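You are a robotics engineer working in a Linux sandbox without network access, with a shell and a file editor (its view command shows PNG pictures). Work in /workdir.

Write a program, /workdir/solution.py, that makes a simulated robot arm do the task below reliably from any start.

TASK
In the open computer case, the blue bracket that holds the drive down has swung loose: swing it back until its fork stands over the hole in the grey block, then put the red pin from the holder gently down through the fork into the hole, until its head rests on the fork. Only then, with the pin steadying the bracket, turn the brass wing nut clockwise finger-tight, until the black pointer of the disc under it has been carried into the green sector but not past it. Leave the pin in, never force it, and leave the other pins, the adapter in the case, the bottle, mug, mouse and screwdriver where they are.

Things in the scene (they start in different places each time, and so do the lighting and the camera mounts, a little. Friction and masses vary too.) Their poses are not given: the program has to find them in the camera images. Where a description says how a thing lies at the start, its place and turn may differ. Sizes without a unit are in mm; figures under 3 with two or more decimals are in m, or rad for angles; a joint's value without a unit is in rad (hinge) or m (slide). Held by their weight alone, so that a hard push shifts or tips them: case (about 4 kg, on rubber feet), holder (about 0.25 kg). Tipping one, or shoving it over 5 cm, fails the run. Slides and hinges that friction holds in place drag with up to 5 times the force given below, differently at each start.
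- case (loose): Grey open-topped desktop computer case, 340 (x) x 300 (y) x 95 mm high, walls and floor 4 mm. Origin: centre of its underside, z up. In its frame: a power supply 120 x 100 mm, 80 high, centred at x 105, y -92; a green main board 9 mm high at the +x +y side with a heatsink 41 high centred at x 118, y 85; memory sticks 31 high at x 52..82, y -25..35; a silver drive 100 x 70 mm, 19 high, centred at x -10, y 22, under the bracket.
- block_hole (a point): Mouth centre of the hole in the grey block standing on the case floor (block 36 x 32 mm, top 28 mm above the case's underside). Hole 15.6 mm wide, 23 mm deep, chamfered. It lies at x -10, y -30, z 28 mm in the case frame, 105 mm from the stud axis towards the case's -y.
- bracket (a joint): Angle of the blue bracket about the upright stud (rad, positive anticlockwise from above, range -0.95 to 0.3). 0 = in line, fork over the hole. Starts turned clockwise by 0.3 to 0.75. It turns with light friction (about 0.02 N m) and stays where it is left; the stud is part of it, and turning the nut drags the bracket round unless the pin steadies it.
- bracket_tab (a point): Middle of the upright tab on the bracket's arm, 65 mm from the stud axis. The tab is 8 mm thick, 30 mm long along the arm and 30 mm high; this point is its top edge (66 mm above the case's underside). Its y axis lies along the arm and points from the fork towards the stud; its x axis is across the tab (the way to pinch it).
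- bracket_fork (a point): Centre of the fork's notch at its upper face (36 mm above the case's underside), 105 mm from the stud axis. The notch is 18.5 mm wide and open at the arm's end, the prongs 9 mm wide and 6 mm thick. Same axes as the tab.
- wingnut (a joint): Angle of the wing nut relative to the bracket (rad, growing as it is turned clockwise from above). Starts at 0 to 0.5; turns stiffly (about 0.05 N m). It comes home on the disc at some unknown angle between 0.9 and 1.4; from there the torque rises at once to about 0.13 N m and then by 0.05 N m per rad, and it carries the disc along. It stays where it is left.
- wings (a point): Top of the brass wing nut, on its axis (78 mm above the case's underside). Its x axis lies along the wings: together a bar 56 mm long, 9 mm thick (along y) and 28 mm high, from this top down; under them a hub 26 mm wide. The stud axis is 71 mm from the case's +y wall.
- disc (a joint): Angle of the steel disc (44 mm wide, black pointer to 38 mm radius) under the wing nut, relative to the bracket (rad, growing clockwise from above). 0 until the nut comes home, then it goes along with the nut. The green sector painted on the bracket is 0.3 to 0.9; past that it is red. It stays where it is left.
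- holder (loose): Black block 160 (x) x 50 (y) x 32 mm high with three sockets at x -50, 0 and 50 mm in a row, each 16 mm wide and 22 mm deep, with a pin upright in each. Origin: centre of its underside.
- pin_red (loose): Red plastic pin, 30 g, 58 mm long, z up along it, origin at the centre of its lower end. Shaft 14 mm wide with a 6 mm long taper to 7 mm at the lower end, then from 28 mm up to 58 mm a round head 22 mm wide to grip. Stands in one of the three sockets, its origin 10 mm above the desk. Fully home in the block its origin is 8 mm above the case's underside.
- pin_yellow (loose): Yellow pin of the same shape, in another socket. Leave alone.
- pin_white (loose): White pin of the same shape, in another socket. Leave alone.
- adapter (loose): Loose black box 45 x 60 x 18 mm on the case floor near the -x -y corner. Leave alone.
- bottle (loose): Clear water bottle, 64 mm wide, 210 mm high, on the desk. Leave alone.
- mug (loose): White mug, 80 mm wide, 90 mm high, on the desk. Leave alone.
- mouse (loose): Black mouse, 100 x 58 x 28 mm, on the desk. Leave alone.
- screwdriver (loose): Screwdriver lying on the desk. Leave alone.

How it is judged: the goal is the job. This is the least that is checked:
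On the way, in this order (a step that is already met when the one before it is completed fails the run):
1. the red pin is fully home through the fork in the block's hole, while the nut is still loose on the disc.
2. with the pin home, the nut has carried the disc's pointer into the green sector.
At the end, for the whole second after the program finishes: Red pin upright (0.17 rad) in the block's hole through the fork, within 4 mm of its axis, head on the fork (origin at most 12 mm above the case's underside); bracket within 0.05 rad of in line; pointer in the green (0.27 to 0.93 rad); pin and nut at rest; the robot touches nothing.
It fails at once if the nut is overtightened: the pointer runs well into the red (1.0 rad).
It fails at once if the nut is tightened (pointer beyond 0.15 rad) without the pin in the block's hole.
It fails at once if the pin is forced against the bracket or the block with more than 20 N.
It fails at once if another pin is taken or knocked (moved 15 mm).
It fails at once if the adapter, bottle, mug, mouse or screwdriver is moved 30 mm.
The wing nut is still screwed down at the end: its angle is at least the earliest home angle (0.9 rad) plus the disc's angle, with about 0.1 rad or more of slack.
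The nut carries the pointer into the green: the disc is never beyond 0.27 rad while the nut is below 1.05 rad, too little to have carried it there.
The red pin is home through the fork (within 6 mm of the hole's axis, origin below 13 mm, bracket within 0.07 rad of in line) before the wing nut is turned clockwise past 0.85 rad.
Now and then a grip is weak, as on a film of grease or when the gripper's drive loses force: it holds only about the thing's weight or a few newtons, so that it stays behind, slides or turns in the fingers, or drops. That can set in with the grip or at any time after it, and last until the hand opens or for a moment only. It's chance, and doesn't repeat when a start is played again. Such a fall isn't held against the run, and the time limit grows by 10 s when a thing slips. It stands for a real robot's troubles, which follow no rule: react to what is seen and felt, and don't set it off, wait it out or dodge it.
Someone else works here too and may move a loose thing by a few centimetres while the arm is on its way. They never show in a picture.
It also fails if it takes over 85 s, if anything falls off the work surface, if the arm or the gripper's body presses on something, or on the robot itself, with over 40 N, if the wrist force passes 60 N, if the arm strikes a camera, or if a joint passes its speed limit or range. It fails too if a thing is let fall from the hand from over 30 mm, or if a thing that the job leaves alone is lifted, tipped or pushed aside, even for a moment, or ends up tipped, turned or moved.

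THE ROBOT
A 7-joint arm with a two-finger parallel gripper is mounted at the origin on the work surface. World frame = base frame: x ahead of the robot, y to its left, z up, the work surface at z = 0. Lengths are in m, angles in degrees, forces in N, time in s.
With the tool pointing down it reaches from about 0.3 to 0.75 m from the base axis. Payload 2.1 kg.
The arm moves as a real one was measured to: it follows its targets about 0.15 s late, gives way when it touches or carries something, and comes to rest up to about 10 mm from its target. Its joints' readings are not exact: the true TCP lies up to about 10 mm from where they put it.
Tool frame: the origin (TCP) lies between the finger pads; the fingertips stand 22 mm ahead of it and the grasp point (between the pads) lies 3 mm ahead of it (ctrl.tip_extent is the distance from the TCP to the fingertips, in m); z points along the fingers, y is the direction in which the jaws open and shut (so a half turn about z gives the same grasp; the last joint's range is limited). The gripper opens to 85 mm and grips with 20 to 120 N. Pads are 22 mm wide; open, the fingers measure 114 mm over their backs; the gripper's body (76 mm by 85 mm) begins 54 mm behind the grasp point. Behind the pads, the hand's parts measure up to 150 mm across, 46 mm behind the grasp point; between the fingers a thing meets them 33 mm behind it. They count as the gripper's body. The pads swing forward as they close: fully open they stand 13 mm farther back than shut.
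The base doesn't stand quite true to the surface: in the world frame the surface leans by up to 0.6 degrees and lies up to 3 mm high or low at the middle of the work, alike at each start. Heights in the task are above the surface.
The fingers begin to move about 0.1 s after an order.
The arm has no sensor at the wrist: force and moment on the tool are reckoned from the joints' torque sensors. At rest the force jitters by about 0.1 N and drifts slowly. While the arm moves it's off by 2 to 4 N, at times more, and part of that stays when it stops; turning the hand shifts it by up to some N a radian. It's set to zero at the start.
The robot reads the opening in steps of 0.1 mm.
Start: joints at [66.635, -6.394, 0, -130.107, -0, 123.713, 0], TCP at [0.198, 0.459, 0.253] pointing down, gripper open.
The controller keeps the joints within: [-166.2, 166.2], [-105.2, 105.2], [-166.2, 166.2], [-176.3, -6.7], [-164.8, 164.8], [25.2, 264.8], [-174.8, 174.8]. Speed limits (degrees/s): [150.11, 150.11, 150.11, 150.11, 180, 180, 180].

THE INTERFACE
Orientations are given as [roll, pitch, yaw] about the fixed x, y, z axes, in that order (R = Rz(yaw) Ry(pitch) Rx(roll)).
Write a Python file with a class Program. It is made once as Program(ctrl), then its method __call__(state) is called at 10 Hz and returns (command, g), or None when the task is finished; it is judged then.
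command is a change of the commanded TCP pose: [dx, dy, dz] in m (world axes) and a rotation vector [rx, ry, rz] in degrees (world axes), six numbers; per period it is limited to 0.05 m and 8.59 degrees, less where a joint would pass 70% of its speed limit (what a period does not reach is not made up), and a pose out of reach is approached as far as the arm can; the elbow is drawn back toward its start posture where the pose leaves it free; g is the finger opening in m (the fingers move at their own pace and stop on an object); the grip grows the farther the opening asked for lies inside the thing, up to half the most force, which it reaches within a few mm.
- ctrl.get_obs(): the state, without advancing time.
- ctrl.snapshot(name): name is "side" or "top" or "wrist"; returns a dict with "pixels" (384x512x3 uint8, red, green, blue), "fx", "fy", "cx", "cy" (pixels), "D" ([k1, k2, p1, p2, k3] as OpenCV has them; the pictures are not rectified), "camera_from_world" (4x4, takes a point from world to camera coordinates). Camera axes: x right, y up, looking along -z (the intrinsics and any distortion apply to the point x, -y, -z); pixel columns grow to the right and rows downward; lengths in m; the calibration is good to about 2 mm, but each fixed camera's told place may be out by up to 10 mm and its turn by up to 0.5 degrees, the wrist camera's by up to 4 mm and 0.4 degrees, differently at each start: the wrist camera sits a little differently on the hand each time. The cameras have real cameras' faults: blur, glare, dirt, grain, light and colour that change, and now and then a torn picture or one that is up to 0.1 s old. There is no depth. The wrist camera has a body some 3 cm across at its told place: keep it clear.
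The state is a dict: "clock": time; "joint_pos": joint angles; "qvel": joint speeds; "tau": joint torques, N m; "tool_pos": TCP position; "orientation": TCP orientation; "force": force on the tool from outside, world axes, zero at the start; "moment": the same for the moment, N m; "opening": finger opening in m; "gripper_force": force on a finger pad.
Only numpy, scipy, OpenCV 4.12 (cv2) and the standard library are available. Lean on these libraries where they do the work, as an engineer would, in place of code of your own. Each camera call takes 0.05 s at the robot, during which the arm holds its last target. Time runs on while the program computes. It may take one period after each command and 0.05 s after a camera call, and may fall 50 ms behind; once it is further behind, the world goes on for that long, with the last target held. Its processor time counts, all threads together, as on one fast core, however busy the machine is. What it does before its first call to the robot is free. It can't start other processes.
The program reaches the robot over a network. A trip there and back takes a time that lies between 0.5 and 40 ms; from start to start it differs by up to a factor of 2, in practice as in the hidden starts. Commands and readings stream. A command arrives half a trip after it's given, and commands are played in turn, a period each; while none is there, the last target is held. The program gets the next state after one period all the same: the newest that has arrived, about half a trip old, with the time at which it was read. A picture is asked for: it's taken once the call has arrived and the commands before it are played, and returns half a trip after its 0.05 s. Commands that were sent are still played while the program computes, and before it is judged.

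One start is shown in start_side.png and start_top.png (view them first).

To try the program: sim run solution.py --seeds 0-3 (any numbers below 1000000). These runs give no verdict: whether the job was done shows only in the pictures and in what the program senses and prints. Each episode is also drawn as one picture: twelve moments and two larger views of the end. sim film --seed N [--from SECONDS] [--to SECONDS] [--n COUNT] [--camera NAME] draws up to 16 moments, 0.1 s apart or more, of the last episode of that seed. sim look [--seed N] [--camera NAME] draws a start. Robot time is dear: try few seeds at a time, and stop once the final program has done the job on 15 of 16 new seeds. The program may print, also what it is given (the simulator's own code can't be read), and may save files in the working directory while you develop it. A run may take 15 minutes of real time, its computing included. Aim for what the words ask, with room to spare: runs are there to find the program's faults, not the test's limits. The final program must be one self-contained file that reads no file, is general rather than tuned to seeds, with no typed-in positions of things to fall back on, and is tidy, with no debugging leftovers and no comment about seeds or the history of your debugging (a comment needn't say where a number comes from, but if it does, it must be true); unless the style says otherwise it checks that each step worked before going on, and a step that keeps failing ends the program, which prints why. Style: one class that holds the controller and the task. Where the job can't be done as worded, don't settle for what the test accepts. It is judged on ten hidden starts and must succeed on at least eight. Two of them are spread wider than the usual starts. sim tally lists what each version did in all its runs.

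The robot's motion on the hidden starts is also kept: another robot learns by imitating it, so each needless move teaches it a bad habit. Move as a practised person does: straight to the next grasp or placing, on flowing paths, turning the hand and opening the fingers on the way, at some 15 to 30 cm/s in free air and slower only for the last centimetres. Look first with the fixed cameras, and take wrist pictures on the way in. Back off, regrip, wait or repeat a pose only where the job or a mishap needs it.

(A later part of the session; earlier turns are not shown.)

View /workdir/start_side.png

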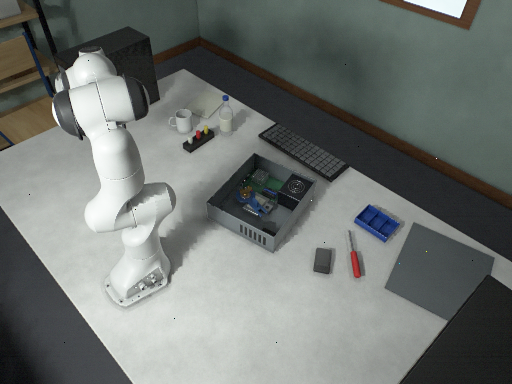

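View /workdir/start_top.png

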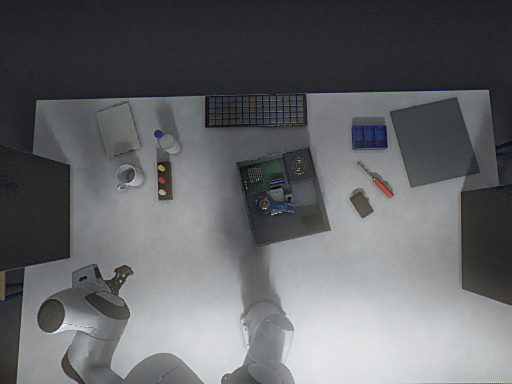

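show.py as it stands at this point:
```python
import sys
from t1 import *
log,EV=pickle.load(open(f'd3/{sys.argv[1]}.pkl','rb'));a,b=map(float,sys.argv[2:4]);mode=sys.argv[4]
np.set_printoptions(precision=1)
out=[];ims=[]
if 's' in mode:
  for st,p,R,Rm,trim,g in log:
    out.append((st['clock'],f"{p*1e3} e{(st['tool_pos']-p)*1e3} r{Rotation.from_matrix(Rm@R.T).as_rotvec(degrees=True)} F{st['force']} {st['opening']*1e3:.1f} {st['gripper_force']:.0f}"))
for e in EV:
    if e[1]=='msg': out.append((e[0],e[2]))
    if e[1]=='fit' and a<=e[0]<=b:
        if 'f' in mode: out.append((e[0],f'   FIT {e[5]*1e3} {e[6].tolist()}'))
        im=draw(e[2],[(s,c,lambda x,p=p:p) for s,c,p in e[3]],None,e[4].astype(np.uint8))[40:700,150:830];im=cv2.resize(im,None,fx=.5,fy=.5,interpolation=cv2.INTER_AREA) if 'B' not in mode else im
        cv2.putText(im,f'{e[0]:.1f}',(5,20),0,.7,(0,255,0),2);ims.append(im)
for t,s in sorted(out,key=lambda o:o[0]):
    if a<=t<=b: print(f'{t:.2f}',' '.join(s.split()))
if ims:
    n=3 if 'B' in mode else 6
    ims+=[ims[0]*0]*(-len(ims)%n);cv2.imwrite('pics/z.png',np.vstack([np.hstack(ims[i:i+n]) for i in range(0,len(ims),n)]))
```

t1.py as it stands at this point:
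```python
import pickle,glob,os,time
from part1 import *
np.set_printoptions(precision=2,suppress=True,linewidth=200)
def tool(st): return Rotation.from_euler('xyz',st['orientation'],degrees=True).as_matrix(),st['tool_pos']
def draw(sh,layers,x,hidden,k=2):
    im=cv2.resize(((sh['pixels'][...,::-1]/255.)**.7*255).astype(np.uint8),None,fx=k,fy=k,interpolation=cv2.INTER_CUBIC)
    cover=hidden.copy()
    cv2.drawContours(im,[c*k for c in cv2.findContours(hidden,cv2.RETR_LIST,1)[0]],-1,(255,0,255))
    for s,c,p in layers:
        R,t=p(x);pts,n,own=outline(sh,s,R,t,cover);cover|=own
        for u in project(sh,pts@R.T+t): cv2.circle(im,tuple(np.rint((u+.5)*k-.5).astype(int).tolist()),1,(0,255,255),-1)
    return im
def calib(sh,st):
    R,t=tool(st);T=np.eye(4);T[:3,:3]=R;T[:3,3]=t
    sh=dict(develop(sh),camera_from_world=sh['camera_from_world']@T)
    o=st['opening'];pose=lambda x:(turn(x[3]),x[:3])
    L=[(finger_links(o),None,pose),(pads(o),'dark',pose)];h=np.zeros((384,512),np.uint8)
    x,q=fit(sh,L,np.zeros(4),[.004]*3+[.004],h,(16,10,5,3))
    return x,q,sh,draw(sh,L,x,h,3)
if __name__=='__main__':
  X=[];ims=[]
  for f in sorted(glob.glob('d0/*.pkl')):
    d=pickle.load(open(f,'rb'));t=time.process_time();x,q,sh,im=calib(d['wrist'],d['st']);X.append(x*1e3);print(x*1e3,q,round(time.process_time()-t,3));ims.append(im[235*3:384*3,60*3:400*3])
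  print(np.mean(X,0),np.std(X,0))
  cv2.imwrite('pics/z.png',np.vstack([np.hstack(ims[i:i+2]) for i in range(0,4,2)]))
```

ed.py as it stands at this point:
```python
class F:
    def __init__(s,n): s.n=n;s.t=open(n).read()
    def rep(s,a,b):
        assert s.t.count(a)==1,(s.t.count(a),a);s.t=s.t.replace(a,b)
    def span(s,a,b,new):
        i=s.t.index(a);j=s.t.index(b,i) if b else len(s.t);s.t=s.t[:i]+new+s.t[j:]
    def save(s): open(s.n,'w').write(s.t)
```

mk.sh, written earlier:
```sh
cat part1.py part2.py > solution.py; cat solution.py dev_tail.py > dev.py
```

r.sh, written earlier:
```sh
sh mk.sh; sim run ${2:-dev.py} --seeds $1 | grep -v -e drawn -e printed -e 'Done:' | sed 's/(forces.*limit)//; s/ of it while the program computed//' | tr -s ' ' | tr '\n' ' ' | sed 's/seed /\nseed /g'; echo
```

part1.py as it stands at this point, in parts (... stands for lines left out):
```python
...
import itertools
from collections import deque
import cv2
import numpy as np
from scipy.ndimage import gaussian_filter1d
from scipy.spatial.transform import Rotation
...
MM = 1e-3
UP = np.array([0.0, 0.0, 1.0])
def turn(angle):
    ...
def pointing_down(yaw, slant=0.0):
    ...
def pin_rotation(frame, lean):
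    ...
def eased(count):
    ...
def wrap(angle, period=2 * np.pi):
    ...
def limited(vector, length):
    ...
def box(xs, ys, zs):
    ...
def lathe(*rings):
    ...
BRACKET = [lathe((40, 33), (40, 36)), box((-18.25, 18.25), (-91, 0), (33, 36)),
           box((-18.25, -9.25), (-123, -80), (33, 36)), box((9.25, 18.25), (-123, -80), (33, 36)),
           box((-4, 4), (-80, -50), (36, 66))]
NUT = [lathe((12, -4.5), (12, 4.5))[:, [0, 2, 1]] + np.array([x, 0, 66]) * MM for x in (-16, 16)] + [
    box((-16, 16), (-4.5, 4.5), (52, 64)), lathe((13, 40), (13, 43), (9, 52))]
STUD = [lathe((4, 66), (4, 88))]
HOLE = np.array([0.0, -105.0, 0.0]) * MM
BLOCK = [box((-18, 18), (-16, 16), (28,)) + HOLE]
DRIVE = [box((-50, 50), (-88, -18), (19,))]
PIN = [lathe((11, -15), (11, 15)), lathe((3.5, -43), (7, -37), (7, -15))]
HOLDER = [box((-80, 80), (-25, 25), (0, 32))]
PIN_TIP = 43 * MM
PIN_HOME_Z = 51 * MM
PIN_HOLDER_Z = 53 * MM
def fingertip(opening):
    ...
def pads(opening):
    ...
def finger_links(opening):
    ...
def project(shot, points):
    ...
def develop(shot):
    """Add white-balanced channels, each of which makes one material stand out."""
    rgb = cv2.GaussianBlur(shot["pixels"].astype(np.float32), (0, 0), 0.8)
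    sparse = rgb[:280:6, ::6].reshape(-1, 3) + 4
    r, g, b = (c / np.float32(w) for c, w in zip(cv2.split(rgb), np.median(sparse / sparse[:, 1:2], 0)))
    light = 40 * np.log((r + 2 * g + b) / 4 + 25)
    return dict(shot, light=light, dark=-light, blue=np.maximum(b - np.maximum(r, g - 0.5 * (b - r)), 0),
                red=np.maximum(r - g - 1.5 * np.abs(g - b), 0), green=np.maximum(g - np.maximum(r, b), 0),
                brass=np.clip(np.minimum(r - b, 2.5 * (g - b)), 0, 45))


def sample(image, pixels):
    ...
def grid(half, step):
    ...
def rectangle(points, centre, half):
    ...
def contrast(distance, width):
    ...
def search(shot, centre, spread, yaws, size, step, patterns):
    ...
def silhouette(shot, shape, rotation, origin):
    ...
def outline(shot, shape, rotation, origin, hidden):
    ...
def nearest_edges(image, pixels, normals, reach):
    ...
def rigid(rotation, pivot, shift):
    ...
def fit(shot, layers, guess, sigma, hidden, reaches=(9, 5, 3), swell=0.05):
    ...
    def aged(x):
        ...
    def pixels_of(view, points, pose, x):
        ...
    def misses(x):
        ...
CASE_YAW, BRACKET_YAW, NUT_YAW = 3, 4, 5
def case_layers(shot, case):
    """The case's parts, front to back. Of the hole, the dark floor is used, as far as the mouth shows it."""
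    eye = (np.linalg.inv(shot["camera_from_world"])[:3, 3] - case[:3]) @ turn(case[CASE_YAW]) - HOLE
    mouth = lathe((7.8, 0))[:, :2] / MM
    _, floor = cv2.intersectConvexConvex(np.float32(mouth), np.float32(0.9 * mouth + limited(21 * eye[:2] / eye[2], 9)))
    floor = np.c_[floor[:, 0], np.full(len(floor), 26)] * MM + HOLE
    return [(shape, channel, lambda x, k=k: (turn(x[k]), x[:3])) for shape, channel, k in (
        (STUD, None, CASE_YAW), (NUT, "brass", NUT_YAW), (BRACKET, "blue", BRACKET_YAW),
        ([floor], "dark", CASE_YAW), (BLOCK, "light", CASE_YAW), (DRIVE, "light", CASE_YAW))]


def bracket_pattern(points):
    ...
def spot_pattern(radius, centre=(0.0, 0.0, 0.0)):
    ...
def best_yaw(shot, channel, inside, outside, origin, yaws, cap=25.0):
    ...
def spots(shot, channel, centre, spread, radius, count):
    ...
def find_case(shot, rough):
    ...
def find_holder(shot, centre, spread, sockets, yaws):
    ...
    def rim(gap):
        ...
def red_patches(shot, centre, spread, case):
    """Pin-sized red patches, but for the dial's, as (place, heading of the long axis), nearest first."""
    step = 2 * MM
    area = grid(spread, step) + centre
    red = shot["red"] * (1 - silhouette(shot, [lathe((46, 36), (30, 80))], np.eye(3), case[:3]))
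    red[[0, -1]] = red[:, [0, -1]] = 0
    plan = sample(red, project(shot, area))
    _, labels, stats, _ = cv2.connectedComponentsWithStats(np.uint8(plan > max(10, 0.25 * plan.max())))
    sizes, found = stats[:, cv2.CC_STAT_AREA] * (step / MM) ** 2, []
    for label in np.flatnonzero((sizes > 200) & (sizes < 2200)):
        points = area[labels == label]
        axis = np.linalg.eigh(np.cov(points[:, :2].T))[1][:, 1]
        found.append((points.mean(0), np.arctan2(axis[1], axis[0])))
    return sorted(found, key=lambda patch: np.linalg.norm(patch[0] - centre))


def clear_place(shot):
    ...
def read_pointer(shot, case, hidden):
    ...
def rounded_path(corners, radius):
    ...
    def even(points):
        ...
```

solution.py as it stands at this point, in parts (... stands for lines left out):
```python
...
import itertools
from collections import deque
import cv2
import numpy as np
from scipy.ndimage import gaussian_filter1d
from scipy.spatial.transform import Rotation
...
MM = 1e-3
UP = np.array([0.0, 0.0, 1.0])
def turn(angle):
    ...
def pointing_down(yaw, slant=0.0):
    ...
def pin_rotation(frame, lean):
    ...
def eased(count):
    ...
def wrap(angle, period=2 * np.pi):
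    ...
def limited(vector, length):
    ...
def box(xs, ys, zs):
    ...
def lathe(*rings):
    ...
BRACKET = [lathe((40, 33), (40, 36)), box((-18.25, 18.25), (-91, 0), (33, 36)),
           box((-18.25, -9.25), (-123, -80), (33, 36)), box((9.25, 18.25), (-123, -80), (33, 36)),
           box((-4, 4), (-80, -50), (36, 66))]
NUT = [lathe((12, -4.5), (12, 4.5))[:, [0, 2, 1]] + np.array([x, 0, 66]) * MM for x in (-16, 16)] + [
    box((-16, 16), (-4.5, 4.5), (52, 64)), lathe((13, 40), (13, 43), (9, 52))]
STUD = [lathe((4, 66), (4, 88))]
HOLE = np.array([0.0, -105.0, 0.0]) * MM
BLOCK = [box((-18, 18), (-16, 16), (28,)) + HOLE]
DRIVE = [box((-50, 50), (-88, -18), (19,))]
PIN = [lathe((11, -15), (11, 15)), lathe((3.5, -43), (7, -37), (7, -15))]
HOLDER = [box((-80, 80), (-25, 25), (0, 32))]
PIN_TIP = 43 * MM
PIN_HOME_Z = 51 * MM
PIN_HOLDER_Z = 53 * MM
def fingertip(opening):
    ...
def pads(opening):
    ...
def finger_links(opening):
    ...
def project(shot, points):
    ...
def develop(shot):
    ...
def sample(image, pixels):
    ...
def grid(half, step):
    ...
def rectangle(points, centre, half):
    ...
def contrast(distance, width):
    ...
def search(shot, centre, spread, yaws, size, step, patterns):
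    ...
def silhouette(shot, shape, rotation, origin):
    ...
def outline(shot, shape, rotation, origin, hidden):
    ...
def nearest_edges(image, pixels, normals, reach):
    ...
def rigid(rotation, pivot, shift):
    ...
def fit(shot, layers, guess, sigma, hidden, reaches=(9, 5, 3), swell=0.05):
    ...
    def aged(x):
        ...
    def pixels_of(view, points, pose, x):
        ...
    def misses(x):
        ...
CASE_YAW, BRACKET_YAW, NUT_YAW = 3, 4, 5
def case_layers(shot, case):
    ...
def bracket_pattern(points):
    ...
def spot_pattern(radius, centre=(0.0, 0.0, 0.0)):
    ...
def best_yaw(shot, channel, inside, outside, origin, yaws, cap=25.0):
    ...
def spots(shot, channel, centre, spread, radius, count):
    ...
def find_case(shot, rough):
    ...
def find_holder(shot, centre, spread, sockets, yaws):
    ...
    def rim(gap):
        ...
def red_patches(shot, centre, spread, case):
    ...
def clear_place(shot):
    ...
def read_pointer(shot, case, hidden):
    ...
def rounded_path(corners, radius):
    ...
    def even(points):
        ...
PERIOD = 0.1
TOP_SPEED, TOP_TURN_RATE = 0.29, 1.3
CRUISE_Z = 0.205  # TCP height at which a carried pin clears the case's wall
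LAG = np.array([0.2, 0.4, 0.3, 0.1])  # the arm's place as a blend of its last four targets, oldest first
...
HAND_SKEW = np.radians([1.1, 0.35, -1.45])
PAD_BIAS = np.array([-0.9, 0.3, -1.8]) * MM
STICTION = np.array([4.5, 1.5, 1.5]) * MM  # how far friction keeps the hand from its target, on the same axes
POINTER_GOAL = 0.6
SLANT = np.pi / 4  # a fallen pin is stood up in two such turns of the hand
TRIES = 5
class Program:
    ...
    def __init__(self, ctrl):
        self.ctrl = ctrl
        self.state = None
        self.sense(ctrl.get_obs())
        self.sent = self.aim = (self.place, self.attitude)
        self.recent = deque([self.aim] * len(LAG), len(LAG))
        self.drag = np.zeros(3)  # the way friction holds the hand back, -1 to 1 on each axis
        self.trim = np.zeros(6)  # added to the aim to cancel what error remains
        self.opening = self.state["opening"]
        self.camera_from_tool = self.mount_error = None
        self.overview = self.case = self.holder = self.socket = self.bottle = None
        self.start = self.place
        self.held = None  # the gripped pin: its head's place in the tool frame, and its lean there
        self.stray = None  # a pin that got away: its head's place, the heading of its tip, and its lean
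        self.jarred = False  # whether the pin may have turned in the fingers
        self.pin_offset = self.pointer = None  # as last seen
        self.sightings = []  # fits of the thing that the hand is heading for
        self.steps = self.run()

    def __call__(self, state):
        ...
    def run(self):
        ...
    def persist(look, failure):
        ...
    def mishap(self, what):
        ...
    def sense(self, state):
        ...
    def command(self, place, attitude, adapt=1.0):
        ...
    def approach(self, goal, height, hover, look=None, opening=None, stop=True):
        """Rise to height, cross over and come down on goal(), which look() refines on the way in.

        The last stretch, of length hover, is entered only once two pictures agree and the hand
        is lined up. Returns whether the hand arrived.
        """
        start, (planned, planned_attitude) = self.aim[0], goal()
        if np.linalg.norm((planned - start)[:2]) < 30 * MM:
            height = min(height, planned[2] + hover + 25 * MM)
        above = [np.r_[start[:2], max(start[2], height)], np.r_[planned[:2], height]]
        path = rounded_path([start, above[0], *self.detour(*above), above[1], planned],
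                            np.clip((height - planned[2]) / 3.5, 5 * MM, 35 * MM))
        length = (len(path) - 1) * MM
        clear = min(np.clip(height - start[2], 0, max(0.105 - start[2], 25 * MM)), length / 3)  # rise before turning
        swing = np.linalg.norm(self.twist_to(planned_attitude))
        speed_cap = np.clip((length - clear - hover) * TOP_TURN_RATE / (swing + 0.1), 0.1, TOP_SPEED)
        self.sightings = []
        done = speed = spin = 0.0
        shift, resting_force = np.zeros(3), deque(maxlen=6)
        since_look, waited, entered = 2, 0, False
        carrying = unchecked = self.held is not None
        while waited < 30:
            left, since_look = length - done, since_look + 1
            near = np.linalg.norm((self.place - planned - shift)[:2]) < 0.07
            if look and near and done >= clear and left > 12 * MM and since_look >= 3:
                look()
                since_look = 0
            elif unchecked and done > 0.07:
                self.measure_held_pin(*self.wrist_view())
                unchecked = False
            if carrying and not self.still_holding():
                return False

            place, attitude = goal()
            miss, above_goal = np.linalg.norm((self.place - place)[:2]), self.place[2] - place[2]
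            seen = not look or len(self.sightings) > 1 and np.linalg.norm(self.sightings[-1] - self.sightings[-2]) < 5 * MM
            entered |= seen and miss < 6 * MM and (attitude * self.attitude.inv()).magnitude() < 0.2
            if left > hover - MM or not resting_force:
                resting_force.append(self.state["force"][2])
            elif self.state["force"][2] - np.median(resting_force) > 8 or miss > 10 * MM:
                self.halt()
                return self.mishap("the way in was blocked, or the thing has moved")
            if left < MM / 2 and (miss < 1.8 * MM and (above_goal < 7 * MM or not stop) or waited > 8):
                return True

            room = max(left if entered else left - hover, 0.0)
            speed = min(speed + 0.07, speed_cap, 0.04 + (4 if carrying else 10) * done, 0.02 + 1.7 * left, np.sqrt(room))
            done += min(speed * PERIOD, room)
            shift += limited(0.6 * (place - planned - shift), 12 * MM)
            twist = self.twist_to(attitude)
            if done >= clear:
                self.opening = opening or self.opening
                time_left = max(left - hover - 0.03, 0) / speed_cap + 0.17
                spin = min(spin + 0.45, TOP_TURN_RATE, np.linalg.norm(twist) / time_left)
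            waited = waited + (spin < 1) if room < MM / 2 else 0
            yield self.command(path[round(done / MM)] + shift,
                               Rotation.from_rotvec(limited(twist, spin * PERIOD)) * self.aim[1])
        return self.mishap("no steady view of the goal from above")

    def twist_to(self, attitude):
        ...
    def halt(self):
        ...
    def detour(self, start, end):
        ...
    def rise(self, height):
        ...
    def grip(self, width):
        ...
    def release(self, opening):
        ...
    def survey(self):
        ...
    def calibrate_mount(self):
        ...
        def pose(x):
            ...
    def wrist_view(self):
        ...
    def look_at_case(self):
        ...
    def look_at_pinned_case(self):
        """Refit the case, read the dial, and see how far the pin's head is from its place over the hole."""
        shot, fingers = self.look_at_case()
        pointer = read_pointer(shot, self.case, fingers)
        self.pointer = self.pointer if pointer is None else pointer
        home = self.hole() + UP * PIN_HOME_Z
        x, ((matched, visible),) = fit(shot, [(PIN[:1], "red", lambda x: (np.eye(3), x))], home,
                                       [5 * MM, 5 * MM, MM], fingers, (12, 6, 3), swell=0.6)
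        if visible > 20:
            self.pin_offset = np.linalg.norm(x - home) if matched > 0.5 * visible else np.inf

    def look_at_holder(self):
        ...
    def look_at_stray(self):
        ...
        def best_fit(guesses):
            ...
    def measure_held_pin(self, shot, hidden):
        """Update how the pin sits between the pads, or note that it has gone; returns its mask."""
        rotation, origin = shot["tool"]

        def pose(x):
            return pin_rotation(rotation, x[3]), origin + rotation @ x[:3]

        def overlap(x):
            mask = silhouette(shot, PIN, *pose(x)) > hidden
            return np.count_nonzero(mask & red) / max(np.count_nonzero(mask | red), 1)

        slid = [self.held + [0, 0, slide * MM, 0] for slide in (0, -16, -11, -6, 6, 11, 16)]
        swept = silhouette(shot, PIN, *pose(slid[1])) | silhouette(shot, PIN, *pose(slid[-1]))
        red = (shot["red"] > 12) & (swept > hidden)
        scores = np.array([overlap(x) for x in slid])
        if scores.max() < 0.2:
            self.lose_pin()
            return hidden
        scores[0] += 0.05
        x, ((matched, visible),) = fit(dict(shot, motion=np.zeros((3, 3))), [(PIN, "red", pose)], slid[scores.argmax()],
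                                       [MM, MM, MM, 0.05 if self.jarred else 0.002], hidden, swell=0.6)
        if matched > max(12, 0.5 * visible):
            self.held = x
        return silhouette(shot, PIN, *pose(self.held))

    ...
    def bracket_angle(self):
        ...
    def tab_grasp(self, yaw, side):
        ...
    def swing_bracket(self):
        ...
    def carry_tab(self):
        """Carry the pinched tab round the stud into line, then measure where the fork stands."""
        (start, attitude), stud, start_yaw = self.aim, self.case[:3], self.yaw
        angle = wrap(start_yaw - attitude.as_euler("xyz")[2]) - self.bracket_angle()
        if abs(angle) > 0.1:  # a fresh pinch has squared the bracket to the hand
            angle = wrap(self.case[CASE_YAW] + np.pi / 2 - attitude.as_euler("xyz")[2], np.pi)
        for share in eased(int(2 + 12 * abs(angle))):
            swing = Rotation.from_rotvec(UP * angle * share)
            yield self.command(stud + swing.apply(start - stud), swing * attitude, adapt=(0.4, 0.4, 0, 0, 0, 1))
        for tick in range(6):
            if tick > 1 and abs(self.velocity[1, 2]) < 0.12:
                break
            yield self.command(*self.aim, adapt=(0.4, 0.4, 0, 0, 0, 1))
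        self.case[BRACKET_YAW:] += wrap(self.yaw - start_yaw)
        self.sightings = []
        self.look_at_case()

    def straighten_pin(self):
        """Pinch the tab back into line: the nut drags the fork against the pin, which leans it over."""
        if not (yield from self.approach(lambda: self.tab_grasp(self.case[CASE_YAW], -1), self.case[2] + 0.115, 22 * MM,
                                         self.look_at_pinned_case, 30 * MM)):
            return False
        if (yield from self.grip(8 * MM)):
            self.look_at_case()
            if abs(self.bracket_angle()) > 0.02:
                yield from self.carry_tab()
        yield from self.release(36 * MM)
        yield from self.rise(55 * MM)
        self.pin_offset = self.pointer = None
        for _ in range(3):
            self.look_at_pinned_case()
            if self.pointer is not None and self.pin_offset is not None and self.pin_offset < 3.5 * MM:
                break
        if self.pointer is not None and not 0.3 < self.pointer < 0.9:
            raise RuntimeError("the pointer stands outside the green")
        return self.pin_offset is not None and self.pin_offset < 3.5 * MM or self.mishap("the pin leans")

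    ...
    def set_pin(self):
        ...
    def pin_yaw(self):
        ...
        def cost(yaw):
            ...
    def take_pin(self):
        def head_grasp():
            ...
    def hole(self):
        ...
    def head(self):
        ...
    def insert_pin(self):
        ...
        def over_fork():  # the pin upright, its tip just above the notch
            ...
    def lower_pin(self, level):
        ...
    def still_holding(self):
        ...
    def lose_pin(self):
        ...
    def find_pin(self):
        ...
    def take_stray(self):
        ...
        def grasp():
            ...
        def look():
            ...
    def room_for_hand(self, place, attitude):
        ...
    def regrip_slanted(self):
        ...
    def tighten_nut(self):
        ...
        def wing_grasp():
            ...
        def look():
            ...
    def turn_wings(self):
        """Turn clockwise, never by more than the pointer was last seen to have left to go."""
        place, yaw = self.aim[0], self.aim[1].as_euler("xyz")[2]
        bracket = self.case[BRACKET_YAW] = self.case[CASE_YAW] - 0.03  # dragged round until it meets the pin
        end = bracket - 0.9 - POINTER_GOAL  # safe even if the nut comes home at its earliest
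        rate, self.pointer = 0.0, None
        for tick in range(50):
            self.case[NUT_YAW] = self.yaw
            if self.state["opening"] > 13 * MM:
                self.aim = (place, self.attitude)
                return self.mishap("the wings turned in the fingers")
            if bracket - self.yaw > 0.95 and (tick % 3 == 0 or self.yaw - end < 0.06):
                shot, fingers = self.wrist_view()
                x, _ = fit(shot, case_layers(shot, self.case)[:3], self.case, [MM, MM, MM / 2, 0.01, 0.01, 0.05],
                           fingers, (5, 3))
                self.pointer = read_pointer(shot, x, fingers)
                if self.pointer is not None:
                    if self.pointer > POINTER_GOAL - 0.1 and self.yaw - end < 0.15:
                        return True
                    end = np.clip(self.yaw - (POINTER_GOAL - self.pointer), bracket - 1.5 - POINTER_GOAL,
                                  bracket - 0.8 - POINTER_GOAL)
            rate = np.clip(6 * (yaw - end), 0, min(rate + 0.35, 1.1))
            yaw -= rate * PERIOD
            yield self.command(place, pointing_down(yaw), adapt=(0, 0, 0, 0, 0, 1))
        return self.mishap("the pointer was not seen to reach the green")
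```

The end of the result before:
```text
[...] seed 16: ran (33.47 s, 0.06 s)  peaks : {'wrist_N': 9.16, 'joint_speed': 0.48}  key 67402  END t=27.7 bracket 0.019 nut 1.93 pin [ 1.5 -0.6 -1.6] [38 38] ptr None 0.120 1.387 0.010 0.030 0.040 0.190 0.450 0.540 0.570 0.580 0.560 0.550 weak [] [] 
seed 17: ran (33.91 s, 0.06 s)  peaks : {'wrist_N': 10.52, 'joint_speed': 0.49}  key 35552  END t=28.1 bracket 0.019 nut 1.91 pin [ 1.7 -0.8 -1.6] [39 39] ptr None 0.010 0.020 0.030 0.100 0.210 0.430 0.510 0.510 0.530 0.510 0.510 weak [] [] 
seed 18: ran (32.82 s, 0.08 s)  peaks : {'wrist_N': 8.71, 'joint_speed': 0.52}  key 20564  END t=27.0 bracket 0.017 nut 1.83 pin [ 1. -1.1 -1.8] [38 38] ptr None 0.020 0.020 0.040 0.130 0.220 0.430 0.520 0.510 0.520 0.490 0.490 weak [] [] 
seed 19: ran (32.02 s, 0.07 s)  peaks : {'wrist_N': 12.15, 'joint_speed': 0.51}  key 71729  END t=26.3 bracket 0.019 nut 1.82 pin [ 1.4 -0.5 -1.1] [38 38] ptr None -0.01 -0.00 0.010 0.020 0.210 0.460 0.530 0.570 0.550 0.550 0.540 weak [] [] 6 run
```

```bash
cd /workdir; python3 show.py 70347 20.5 25 sf | cut -c1-130| awk 'NR%2==0 || /FIT/' ; echo; python3 show.py 49654 23.5 28 f | grep FIT;  python3 show.py 71729 22 26.3 f | grep FIT
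```

View /workdir/pics/z.png

```text
20.69 [522.9 -5.2 81. ] e[ 0.1 -0.1 -0.3] r[0.3 0.2 3.5] F[-9.4 -2.1 10.7] 7.8 63
20.69 FIT [ 522.5 -4. 2.3 -194.5 -224.3 -1822.7] [[29, 37], [34, 46]]
20.69 pointer 0.5000000000000006
20.98 [522.9 -5.2 81. ] e[-0. -0.3 -0.5] r[0.3 0.2 0.9] F[-4.2 -4.6 1.1] 17.3 0
21.18 [522.9 -5.3 93. ] e[ -0. -0.2 -12.4] r[0.3 0.2 0.3] F[-3. -3.9 0.7] 34.0 0
21.38 [519.4 -23. 117.2] e[ 4.2 17.5 -34.7] r[ 0.3 0. -3.8] F[-3.2 -3.1 0.7] 34.0 0
21.38 FIT [ 522.5 -3.6 3. -184.6 -233.2 -1893.2] [[64, 100], [44, 56], [0, 0], [0, 0], [6, 10]]
21.38 pointer 0.5400000000000006
21.38 FIT [ 503.2 -106.8 54. ] [[0, 1]]
21.56 [516.3 -38.3 117.8] e[ 9.3 33.5 -16.9] r[ 0.6 -1. -5.4] F[-1.3 -3.1 1.4] 30.0 0
21.76 [511.2 -61.4 113.9] e[ 9.4 37.2 3.5] r[ 0.6 -1.1 -5.5] F[-3. -0.7 2. ] 30.0 0
21.76 FIT [ 522.3 -4.3 2.6 -197.7 -242.6 -1880.5] [[58, 89], [87, 97], [0, 0], [0, 0], [18, 21]]
21.76 pointer 0.5200000000000006
21.76 FIT [ 500.6 -103.4 53.4] [[9, 38]]
21.94 [510. -66.6 105.5] e[ 3.4 12.2 10.9] r[ 0.5 -0.8 -3.8] F[-2.5 -2.8 1.9] 30.0 0
22.14 [509.6 -67.8 94.4] e[-0.2 6.5 18.4] r[ 0.5 -0.4 -2.4] F[-1.7 -2.7 2.6] 30.0 0
22.14 FIT [ 522.3 -4.3 2.3 -199.3 -242. -1862.3] [[65, 106], [89, 114], [0, 0], [0, 0], [34, 35]]
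22.14 pointer 0.5200000000000006
22.14 FIT [ 496.2 -106.1 53.2] [[32, 56]]
22.32 [509.5 -68. 88.4] e[-3.2 0.2 12.8] r[ 0.3 0.5 -1.6] F[-0.5 -3.7 1.7] 30.0 0
22.52 [509.5 -68. 80.3] e[-1.9 0.8 12.5] r[ 0.2 0.7 -0.9] F[-2.1 -3.1 4.2] 30.0 0
22.73 [509.5 -68. 74.3] e[-0.8 1.2 10. ] r[ 0.1 0.5 -0.5] F[-3.4 -2.5 1.7] 30.0 0
22.93 [509.5 -68. 72.3] e[-0. -0.2 3.6] r[ 0.1 0.4 -0.2] F[-1.6 -3.2 3.1] 30.0 0
23.12 [509.5 -68. 72.3] e[ 0.8 -0. -0.4] r[ 0.1 0.2 -0. ] F[-2. -2.6 2.6] 20.4 0
23.32 [510.9 -68.3 72.3] e[-0.5 0.4 -0.5] r[ 0.1 0.1 -1.1] F[-4. -2.4 6. ] 6.6 63
23.32 FIT [ 522.3 -3.4 2.1 -194.9 -185. -1829.4] [[73, 124], [40, 70], [0, 0], [0, 0], [34, 37]]
23.32 FIT [ 522.5 -3.3 3.5 19.3 -183.1 -1832.4] [[71, 127], [54, 70], [0, 0], [0, 0], [2, 36]]
23.61 [512.4 -68.6 72.3] e[-1.6 0.6 -0.4] r[ 0. 0.1 -2. ] F[-3.2 -3.2 3.9] 6.6 63
23.81 [512.4 -68.6 72.3] e[-0.5 0.4 -0.3] r[ 0. -0.2 -0.7] F[ 0. -2.5 -1. ] 6.6 62
23.81 FIT [ 522.3 -3.6 1.5 -196.6 -164.9 -1799.3] [[86, 125], [40, 70], [0, 0], [0, 0], [32, 34]]
23.81 FIT [ 522.3 -3.6 1.3 -199.6 -166.3 -1800.9] [[90, 127], [37, 70], [0, 0], [0, 0], [32, 34]]
24.09 [512.4 -68.6 72.3] e[-0.6 0.5 -0.6] r[ 0. -0.2 -0.4] F[-1.1 -2.7 0.1] 16.2 0
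24.29 [512.4 -68.6 91.7] e[ -0.5 0.6 -20. ] r[-0. -0.2 -0.1] F[-1.9 -1.8 0.5] 36.0 0
24.49 [512.4 -68.6 121.6] e[ 0.7 -0.1 -45.8] r[-0.2 -0.6 0.1] F[-2.4 -4.3 -1.5] 36.0 0
24.69 [512.4 -68.6 127.3] e[ 4.6 0.1 -21. ] r[-0.2 -1.7 0.3] F[-1.7 -0.3 0.7] 36.0 0
24.89 [511.9 -68.4 123.5] e[1.7 0.8 9.3] r[ 0. -1.6 1.9] F[-0.1 -2.3 1.8] 36.0 0
24.89 FIT [ 522.6 -4.3 2.4 -203.7 -174.2 -1783.7] [[68, 106], [116, 142], [0, 0], [0, 11], [39, 42]]
24.89 pointer 0.5100000000000006
24.89 FIT [ 504.9 -108.4 53.3] [[28, 49]]
24.89 FIT [ 521.2 -4.5 1.9 -208.9 -175.4 -1814.2] [[64, 103], [116, 142], [0, 0], [0, 12], [39, 42]]
24.89 FIT [ 503.5 -108.4 52.9] [[27, 49]]
24.89 FIT [ 522.9 -4.3 2.2 -205.1 -173.3 -1777.5] [[64, 109], [116, 141], [0, 0], [0, 8], [40, 42]]
24.89 pointer 0.5000000000000006
24.89 FIT [ 504.9 -108.7 53.2] [[28, 49]]
24.89 FIT [ 523. -4.3 2.3 -204.3 -174.2 -1778.4] [[62, 111], [115, 140], [0, 0], [0, 14], [42, 42]]
24.89 FIT [ 504.8 -108.6 53.3] [[29, 50]]

23.55 FIT [ 556.8 -104.4 3.8 162. 132. -1519.2] [[31, 32], [33, 47]]
24.23 FIT [ 556.7 -104.2 3.5 150.9 119.1 -1524.7] [[63, 99], [45, 58], [0, 0], [0, 0], [8, 9]]
24.23 FIT [ 572.5 -208. 54.5] [[0, 0]]
24.62 FIT [ 556.8 -104.6 3.3 147.9 113.2 -1532.5] [[60, 86], [95, 100], [0, 0], [0, 0], [19, 23]]
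24.62 FIT [ 567.4 -208.3 54.2] [[31, 49]]
25.00 FIT [ 556.6 -104.7 3.3 156. 115.1 -1517.6] [[88, 116], [114, 131], [0, 0], [0, 0], [31, 34]]
25.00 FIT [ 567.7 -209.3 54.2] [[33, 56]]
26.18 FIT [ 556.4 -104.3 2.6 159.8 171.6 -1471.5] [[124, 141], [43, 71], [0, 0], [0, 0], [33, 38]]
26.18 FIT [ 556.4 -104.3 2.6 158. 172.6 -1471.5] [[123, 141], [44, 71], [0, 0], [0, 0], [33, 38]]
26.67 FIT [ 556.5 -104.1 2.6 158. 190.5 -1446.6] [[127, 142], [35, 71], [0, 0], [0, 0], [33, 37]]
26.67 FIT [ 556.5 -104.1 2.6 156.4 192. -1446.4] [[125, 142], [36, 71], [0, 0], [0, 0], [34, 37]]
27.74 FIT [ 556.5 -104.5 3.2 153.9 187.1 -1440.6] [[72, 109], [121, 139], [0, 0], [0, 14], [41, 42]]
27.74 FIT [ 576.3 -208.4 54.2] [[26, 48]]
27.74 FIT [ 556.7 -104.7 3.3 153.4 188.1 -1439.6] [[72, 108], [121, 141], [0, 0], [0, 14], [40, 42]]
27.74 FIT [ 577. -208.5 54.2] [[27, 49]]
27.74 FIT [ 556.7 -104.7 3.3 153.5 187.1 -1442.9] [[77, 109], [122, 140], [1, 1], [0, 13], [40, 42]]
27.74 FIT [ 576.9 -208.5 54.2] [[28, 49]]
27.74 FIT [ 556.7 -104.7 3.2 151.6 185.6 -1448.5] [[75, 109], [121, 138], [1, 1], [0, 14], [41, 42]]
27.74 FIT [ 576.7 -208.5 54.2] [[28, 49]]
22.29 FIT [ 460.8 -52.7 2.3 -13.8 -43.6 -1762.3] [[24, 35], [35, 47]]
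22.57 FIT [ 460.9 -52.5 2.6 -13.8 -43.4 -1849. ] [[26, 34], [39, 47]]
23.26 FIT [ 460.7 -52. 2.4 7.5 -28.2 -1884.5] [[66, 98], [42, 54], [0, 0], [0, 0], [13, 19]]
23.26 FIT [ 461.5 -157. 53.4] [[0, 0]]
23.64 FIT [ 460.9 -52.8 2.3 0. -38.1 -1864.1] [[58, 90], [84, 88], [0, 0], [0, 0], [20, 26]]
23.64 FIT [ 459.5 -155.8 53.2] [[5, 25]]
24.02 FIT [ 460.7 -52.7 2.4 5.8 -35.3 -1863.5] [[82, 110], [106, 124], [0, 3], [0, 0], [31, 34]]
24.02 FIT [ 455.7 -157.2 53.3] [[30, 55]]
25.19 FIT [ 460.5 -52.5 2.4 5.8 17.3 -1807.8] [[109, 143], [45, 70], [0, 0], [0, 0], [31, 37]]
26.27 FIT [ 461. -52.4 2.5 -0.1 13.2 -1811.2] [[85, 108], [129, 147], [0, 3], [0, 0], [39, 42]]
26.27 FIT [ 461.3 -159.3 53.4] [[36, 48]]
```

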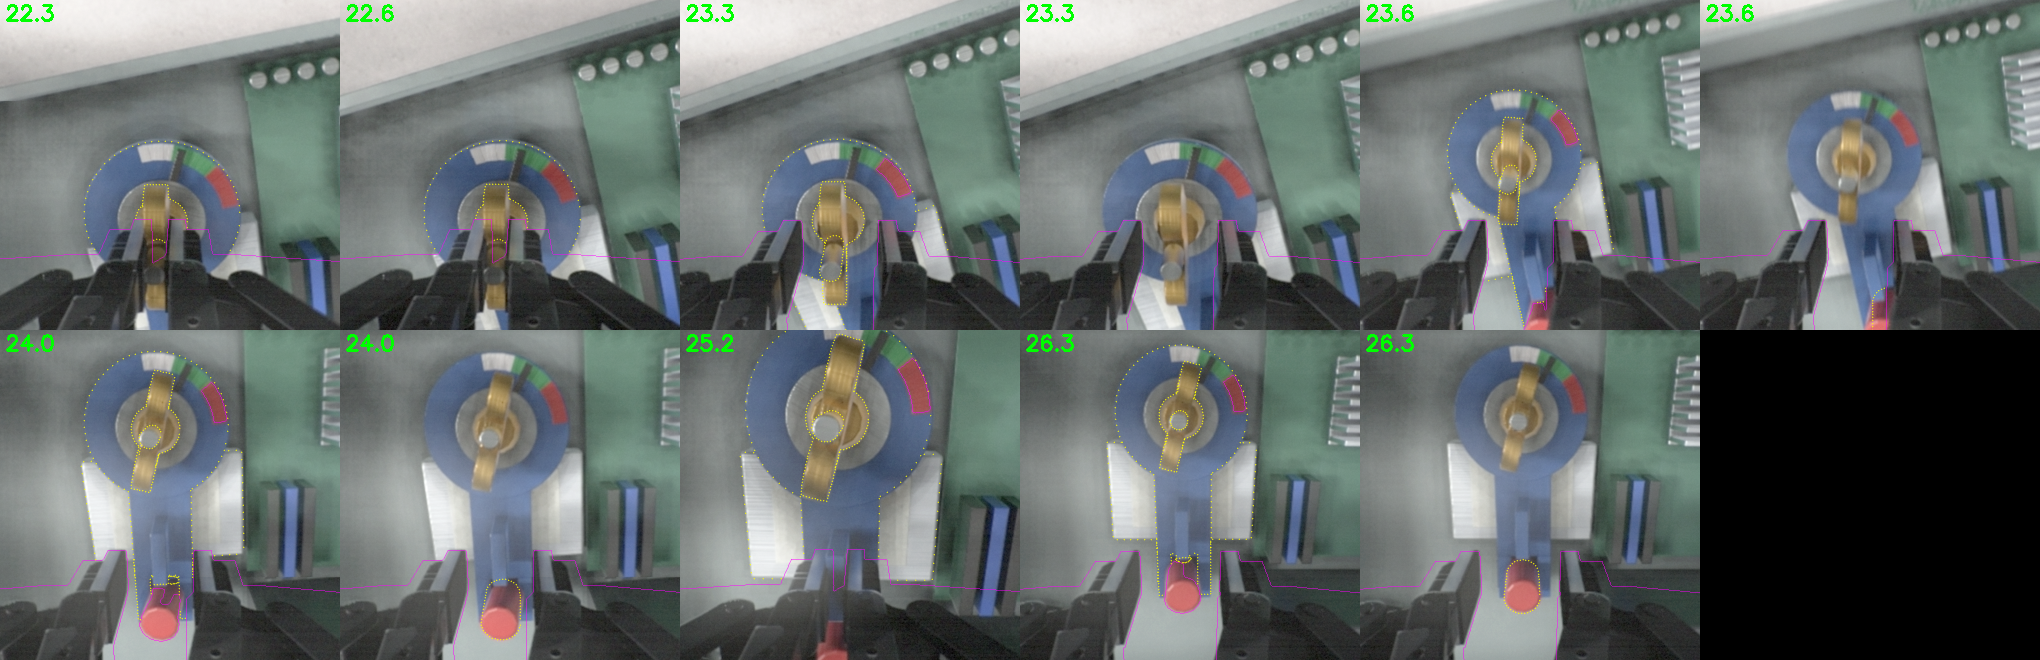

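```bash
cd /workdir; cat > t7.py <<'E'
from t1 import *
r={}
for f in sorted(glob.glob('d3/*.pkl')):
    log,EV=pickle.load(open(f,'rb'))
    for e in EV:
        if e[1]=='fit' and e[3][0][1]=='red' and e[6][0][0]>12:
            s,_,(R,t)=e[3][0];x,c=fit(develop(e[2]),[(s,'red',lambda x:(R,t+x))],np.zeros(3),[.002,.002,.0005],e[4],(5,3),swell=.6)
            r.setdefault((len(s),len(e[3])),[]).append((c[0,0]/c[0,1],np.linalg.norm(x)*1e3))
for k,v in r.items(): print(k,len(v),np.percentile(np.array(v)[:,0],[2,10,50]),np.percentile(np.array(v)[:,1],[50,95]))
E
python3 t7.py; python3 - <<'E'
from ed import F
f=F('part1.py')
f.rep("""red=np.maximum(r - g - 1.5 * np.abs(g - b), 0), green=np.maximum(g - np.maximum(r, b), 0),
                brass""","""red=np.maximum(r - g - 1.5 * np.abs(g - b), 0) * 140 / (r + 50),
                green=np.maximum(g - np.maximum(r, b), 0), brass""")
f.rep("STUD = ","DIAL = [np.array([[r * np.sin(a), r * np.cos(a), 36] for r in (31, 41) for a in np.linspace(-0.1, 1.4, 12)]) * MM]\nSTUD = ")
f.rep('''(NUT, "brass", NUT_YAW), (BRACKET, "blue", BRACKET_YAW),
        ([floor], "dark", CASE_YAW), (BLOCK, "light", CASE_YAW), (DRIVE''','''(NUT, "brass", NUT_YAW), (DIAL, None, BRACKET_YAW), (BRACKET, "blue", BRACKET_YAW),
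        ([floor], "dark", CASE_YAW), (BLOCK, "light", CASE_YAW), (DRIVE''')
f.rep("max(10, 0.25 * plan.max())","max(14, 0.25 * plan.max())")
f.save()
f=F('part2.py')
f.rep('shot["red"] > 12','shot["red"] > 14')
f.rep("""        if not (yield from self.approach(lambda: self.tab_grasp(self.case[CASE_YAW], -1), self.case[2] + 0.115, 22 * MM,
                                         self.look_at_pinned_case, 30 * MM)):""","""        def in_line():  # a little short, as the closing fingers flick the tab on
            return self.tab_grasp(self.case[CASE_YAW] - 0.013, -1)

        if not (yield from self.approach(in_line, self.case[2] + 0.115, 22 * MM, self.look_at_pinned_case, 30 * MM)):""".replace("a little short, as the closing fingers flick the tab on","a little short, since a pinch leaves the bracket slightly past its aim"))
f.rep("""            self.look_at_case()
            if abs(self.bracket_angle()) > 0.02:""","""            self.sightings = []
            self.look_at_case()
            if self.sightings and abs(self.bracket_angle()) > 0.024:""")
f.rep("self.pointer > POINTER_GOAL - 0.1 and","self.pointer > POINTER_GOAL - 0.07 and")
f.rep("(POINTER_GOAL - self.pointer), bracket","(POINTER_GOAL + 0.04 - self.pointer), bracket")
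f.save()
E
python3 t7.py
cat > drop_tail.py <<'E'

_P=Program
class Program(_P):
    dropped=0
    def command(s,*a,**k):
        c,g=super().command(*a,**k)
        if s.held is not None and s.dropped==0:
            m=MODES[s.ctrl.key%len(MODES)];dh=np.linalg.norm(s.place[:2]-s.holder[:2]);dc=np.linalg.norm(s.place[:2]-s.hole()[:2])
            if (m=='holder' and s.place[2]>.073) or (m=='desk' and dh>.035) or (m=='case' and dc<.02) or (m=='low' and dc<.01 and s.place[2]<.1):
                s.dropped=1;print('DROP',m)
        if 0<s.dropped<4: s.dropped+=1;g=.026
        return c,g
E
cat > rd.sh <<'E'
sh mk.sh; (cat dev.py; echo "MODES='$2'.split()"; cat drop_tail.py) > drop.py; sh r.sh $1 drop.py | sed 's/ptr .* \([^ ]*\) weak/ptr \1 weak/'
E
sh rd.sh 20-25 "holder desk case low desk"
```

```text
(1, 2) 116 [0.7  0.97 1.  ] [0.51 4.91]
(2, 1) 88 [0.55 0.66 0.88] [0.13 0.63]
(1, 7) 20 [0.88 0.99 1.  ] [0.05 0.1 ]
(1, 1) 48 [0.49 0.54 0.84] [0.46 1.  ]
(1, 2) 116 [0.81 0.88 1.  ] [0.59 4.99]
(2, 1) 88 [0.51 0.67 0.88] [0.21 0.58]
(1, 7) 20 [0.85 0.9  0.97] [0.13 0.24]
(1, 1) 48 [0.45 0.53 0.79] [0.59 1.14]

seed 20: stopped at 36.71 s: the arm or the gripper's body pressed on something with over 40 N (36.71 s, 0.09 s)  peaks : {'wrist_N': 43.35, 'joint_speed': 0.78}  key 65886  DROP desk  12.6 s: the pin slipped from the fingers  23.2 s: no steady view of the goal from above  26.6 s: no steady view of the goal from above  30.0 s: no steady view of the goal from above  33.4 s: no steady view of the goal from above  STOP the red pin could not be put home 
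seed 21: ran (36.43 s, 0.09 s)  peaks : {'wrist_N': 6.63, 'joint_speed': 0.53}  key 70695  DROP holder  10.8 s: the pin slipped from the fingers  16.3 s: no steady view of the goal from above  21.1 s: no steady view of the goal from above  25.9 s: no steady view of the goal from above  30.7 s: no steady view of the goal from above  STOP the red pin could not be put home  END t=30.7 bracket 0.005 nut 0.48 pin [0. 0. 0.] [ 0 38] ptr weak [10.5] [10.7] 
seed 22: ran (21.05 s, 0.09 s)  peaks : {'wrist_N': 9.54, 'joint_speed': 0.36}  key 82097  DROP case  13.4 s: the pin slipped from the fingers  STOP the dropped pin lies where the hand cannot get at it  END t=15.2 bracket 0.010 nut 0.24 pin [-4.2 -0. -0.1] [10 38] ptr None weak [10.6] [13.3] 
seed 23: ran (29.4 s, 0.09 s)  peaks : {'wrist_N': 17.18, 'joint_speed': 0.4}  key 54816  DROP desk  11.5 s: the pin slipped from the fingers  15.4 s: the way in was blocked, or the thing has moved  18.4 s: the way in was blocked, or the thing has moved  21.1 s: the way in was blocked, or the thing has moved  23.7 s: the way in was blocked, or the thing has moved  STOP the red pin could not be put home  END t=23.7 bracket 0.011 nut 0.20 pin [0.5 0.9 0. ] [ 7 39] ptr weak [11.3] [11.4] 
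seed 24: ran (48.69 s, 0.08 s)  peaks : {'wrist_N': 16.09, 'joint_speed': 0.65}  key 89071  DROP desk  14.1 s: the pin slipped from the fingers  END t=42.9 bracket 0.009 nut 1.75 pin [-0.8 0.1 -0.6] [29 39] ptr 0.570 weak [13.9] [14.0] 
seed 25: ran (49.28 s, 0.07 s)  peaks : {'wrist_N': 11.14, 'joint_speed': 0.69}  key 8157  DROP case  14.2 s: the pin slipped from the fingers  END t=43.5 bracket -0.004 nut 1.72 pin [-1.2 -0.4 0.1] [35 39] ptr 0.570 weak [14.1] [14.1] 6 run
```

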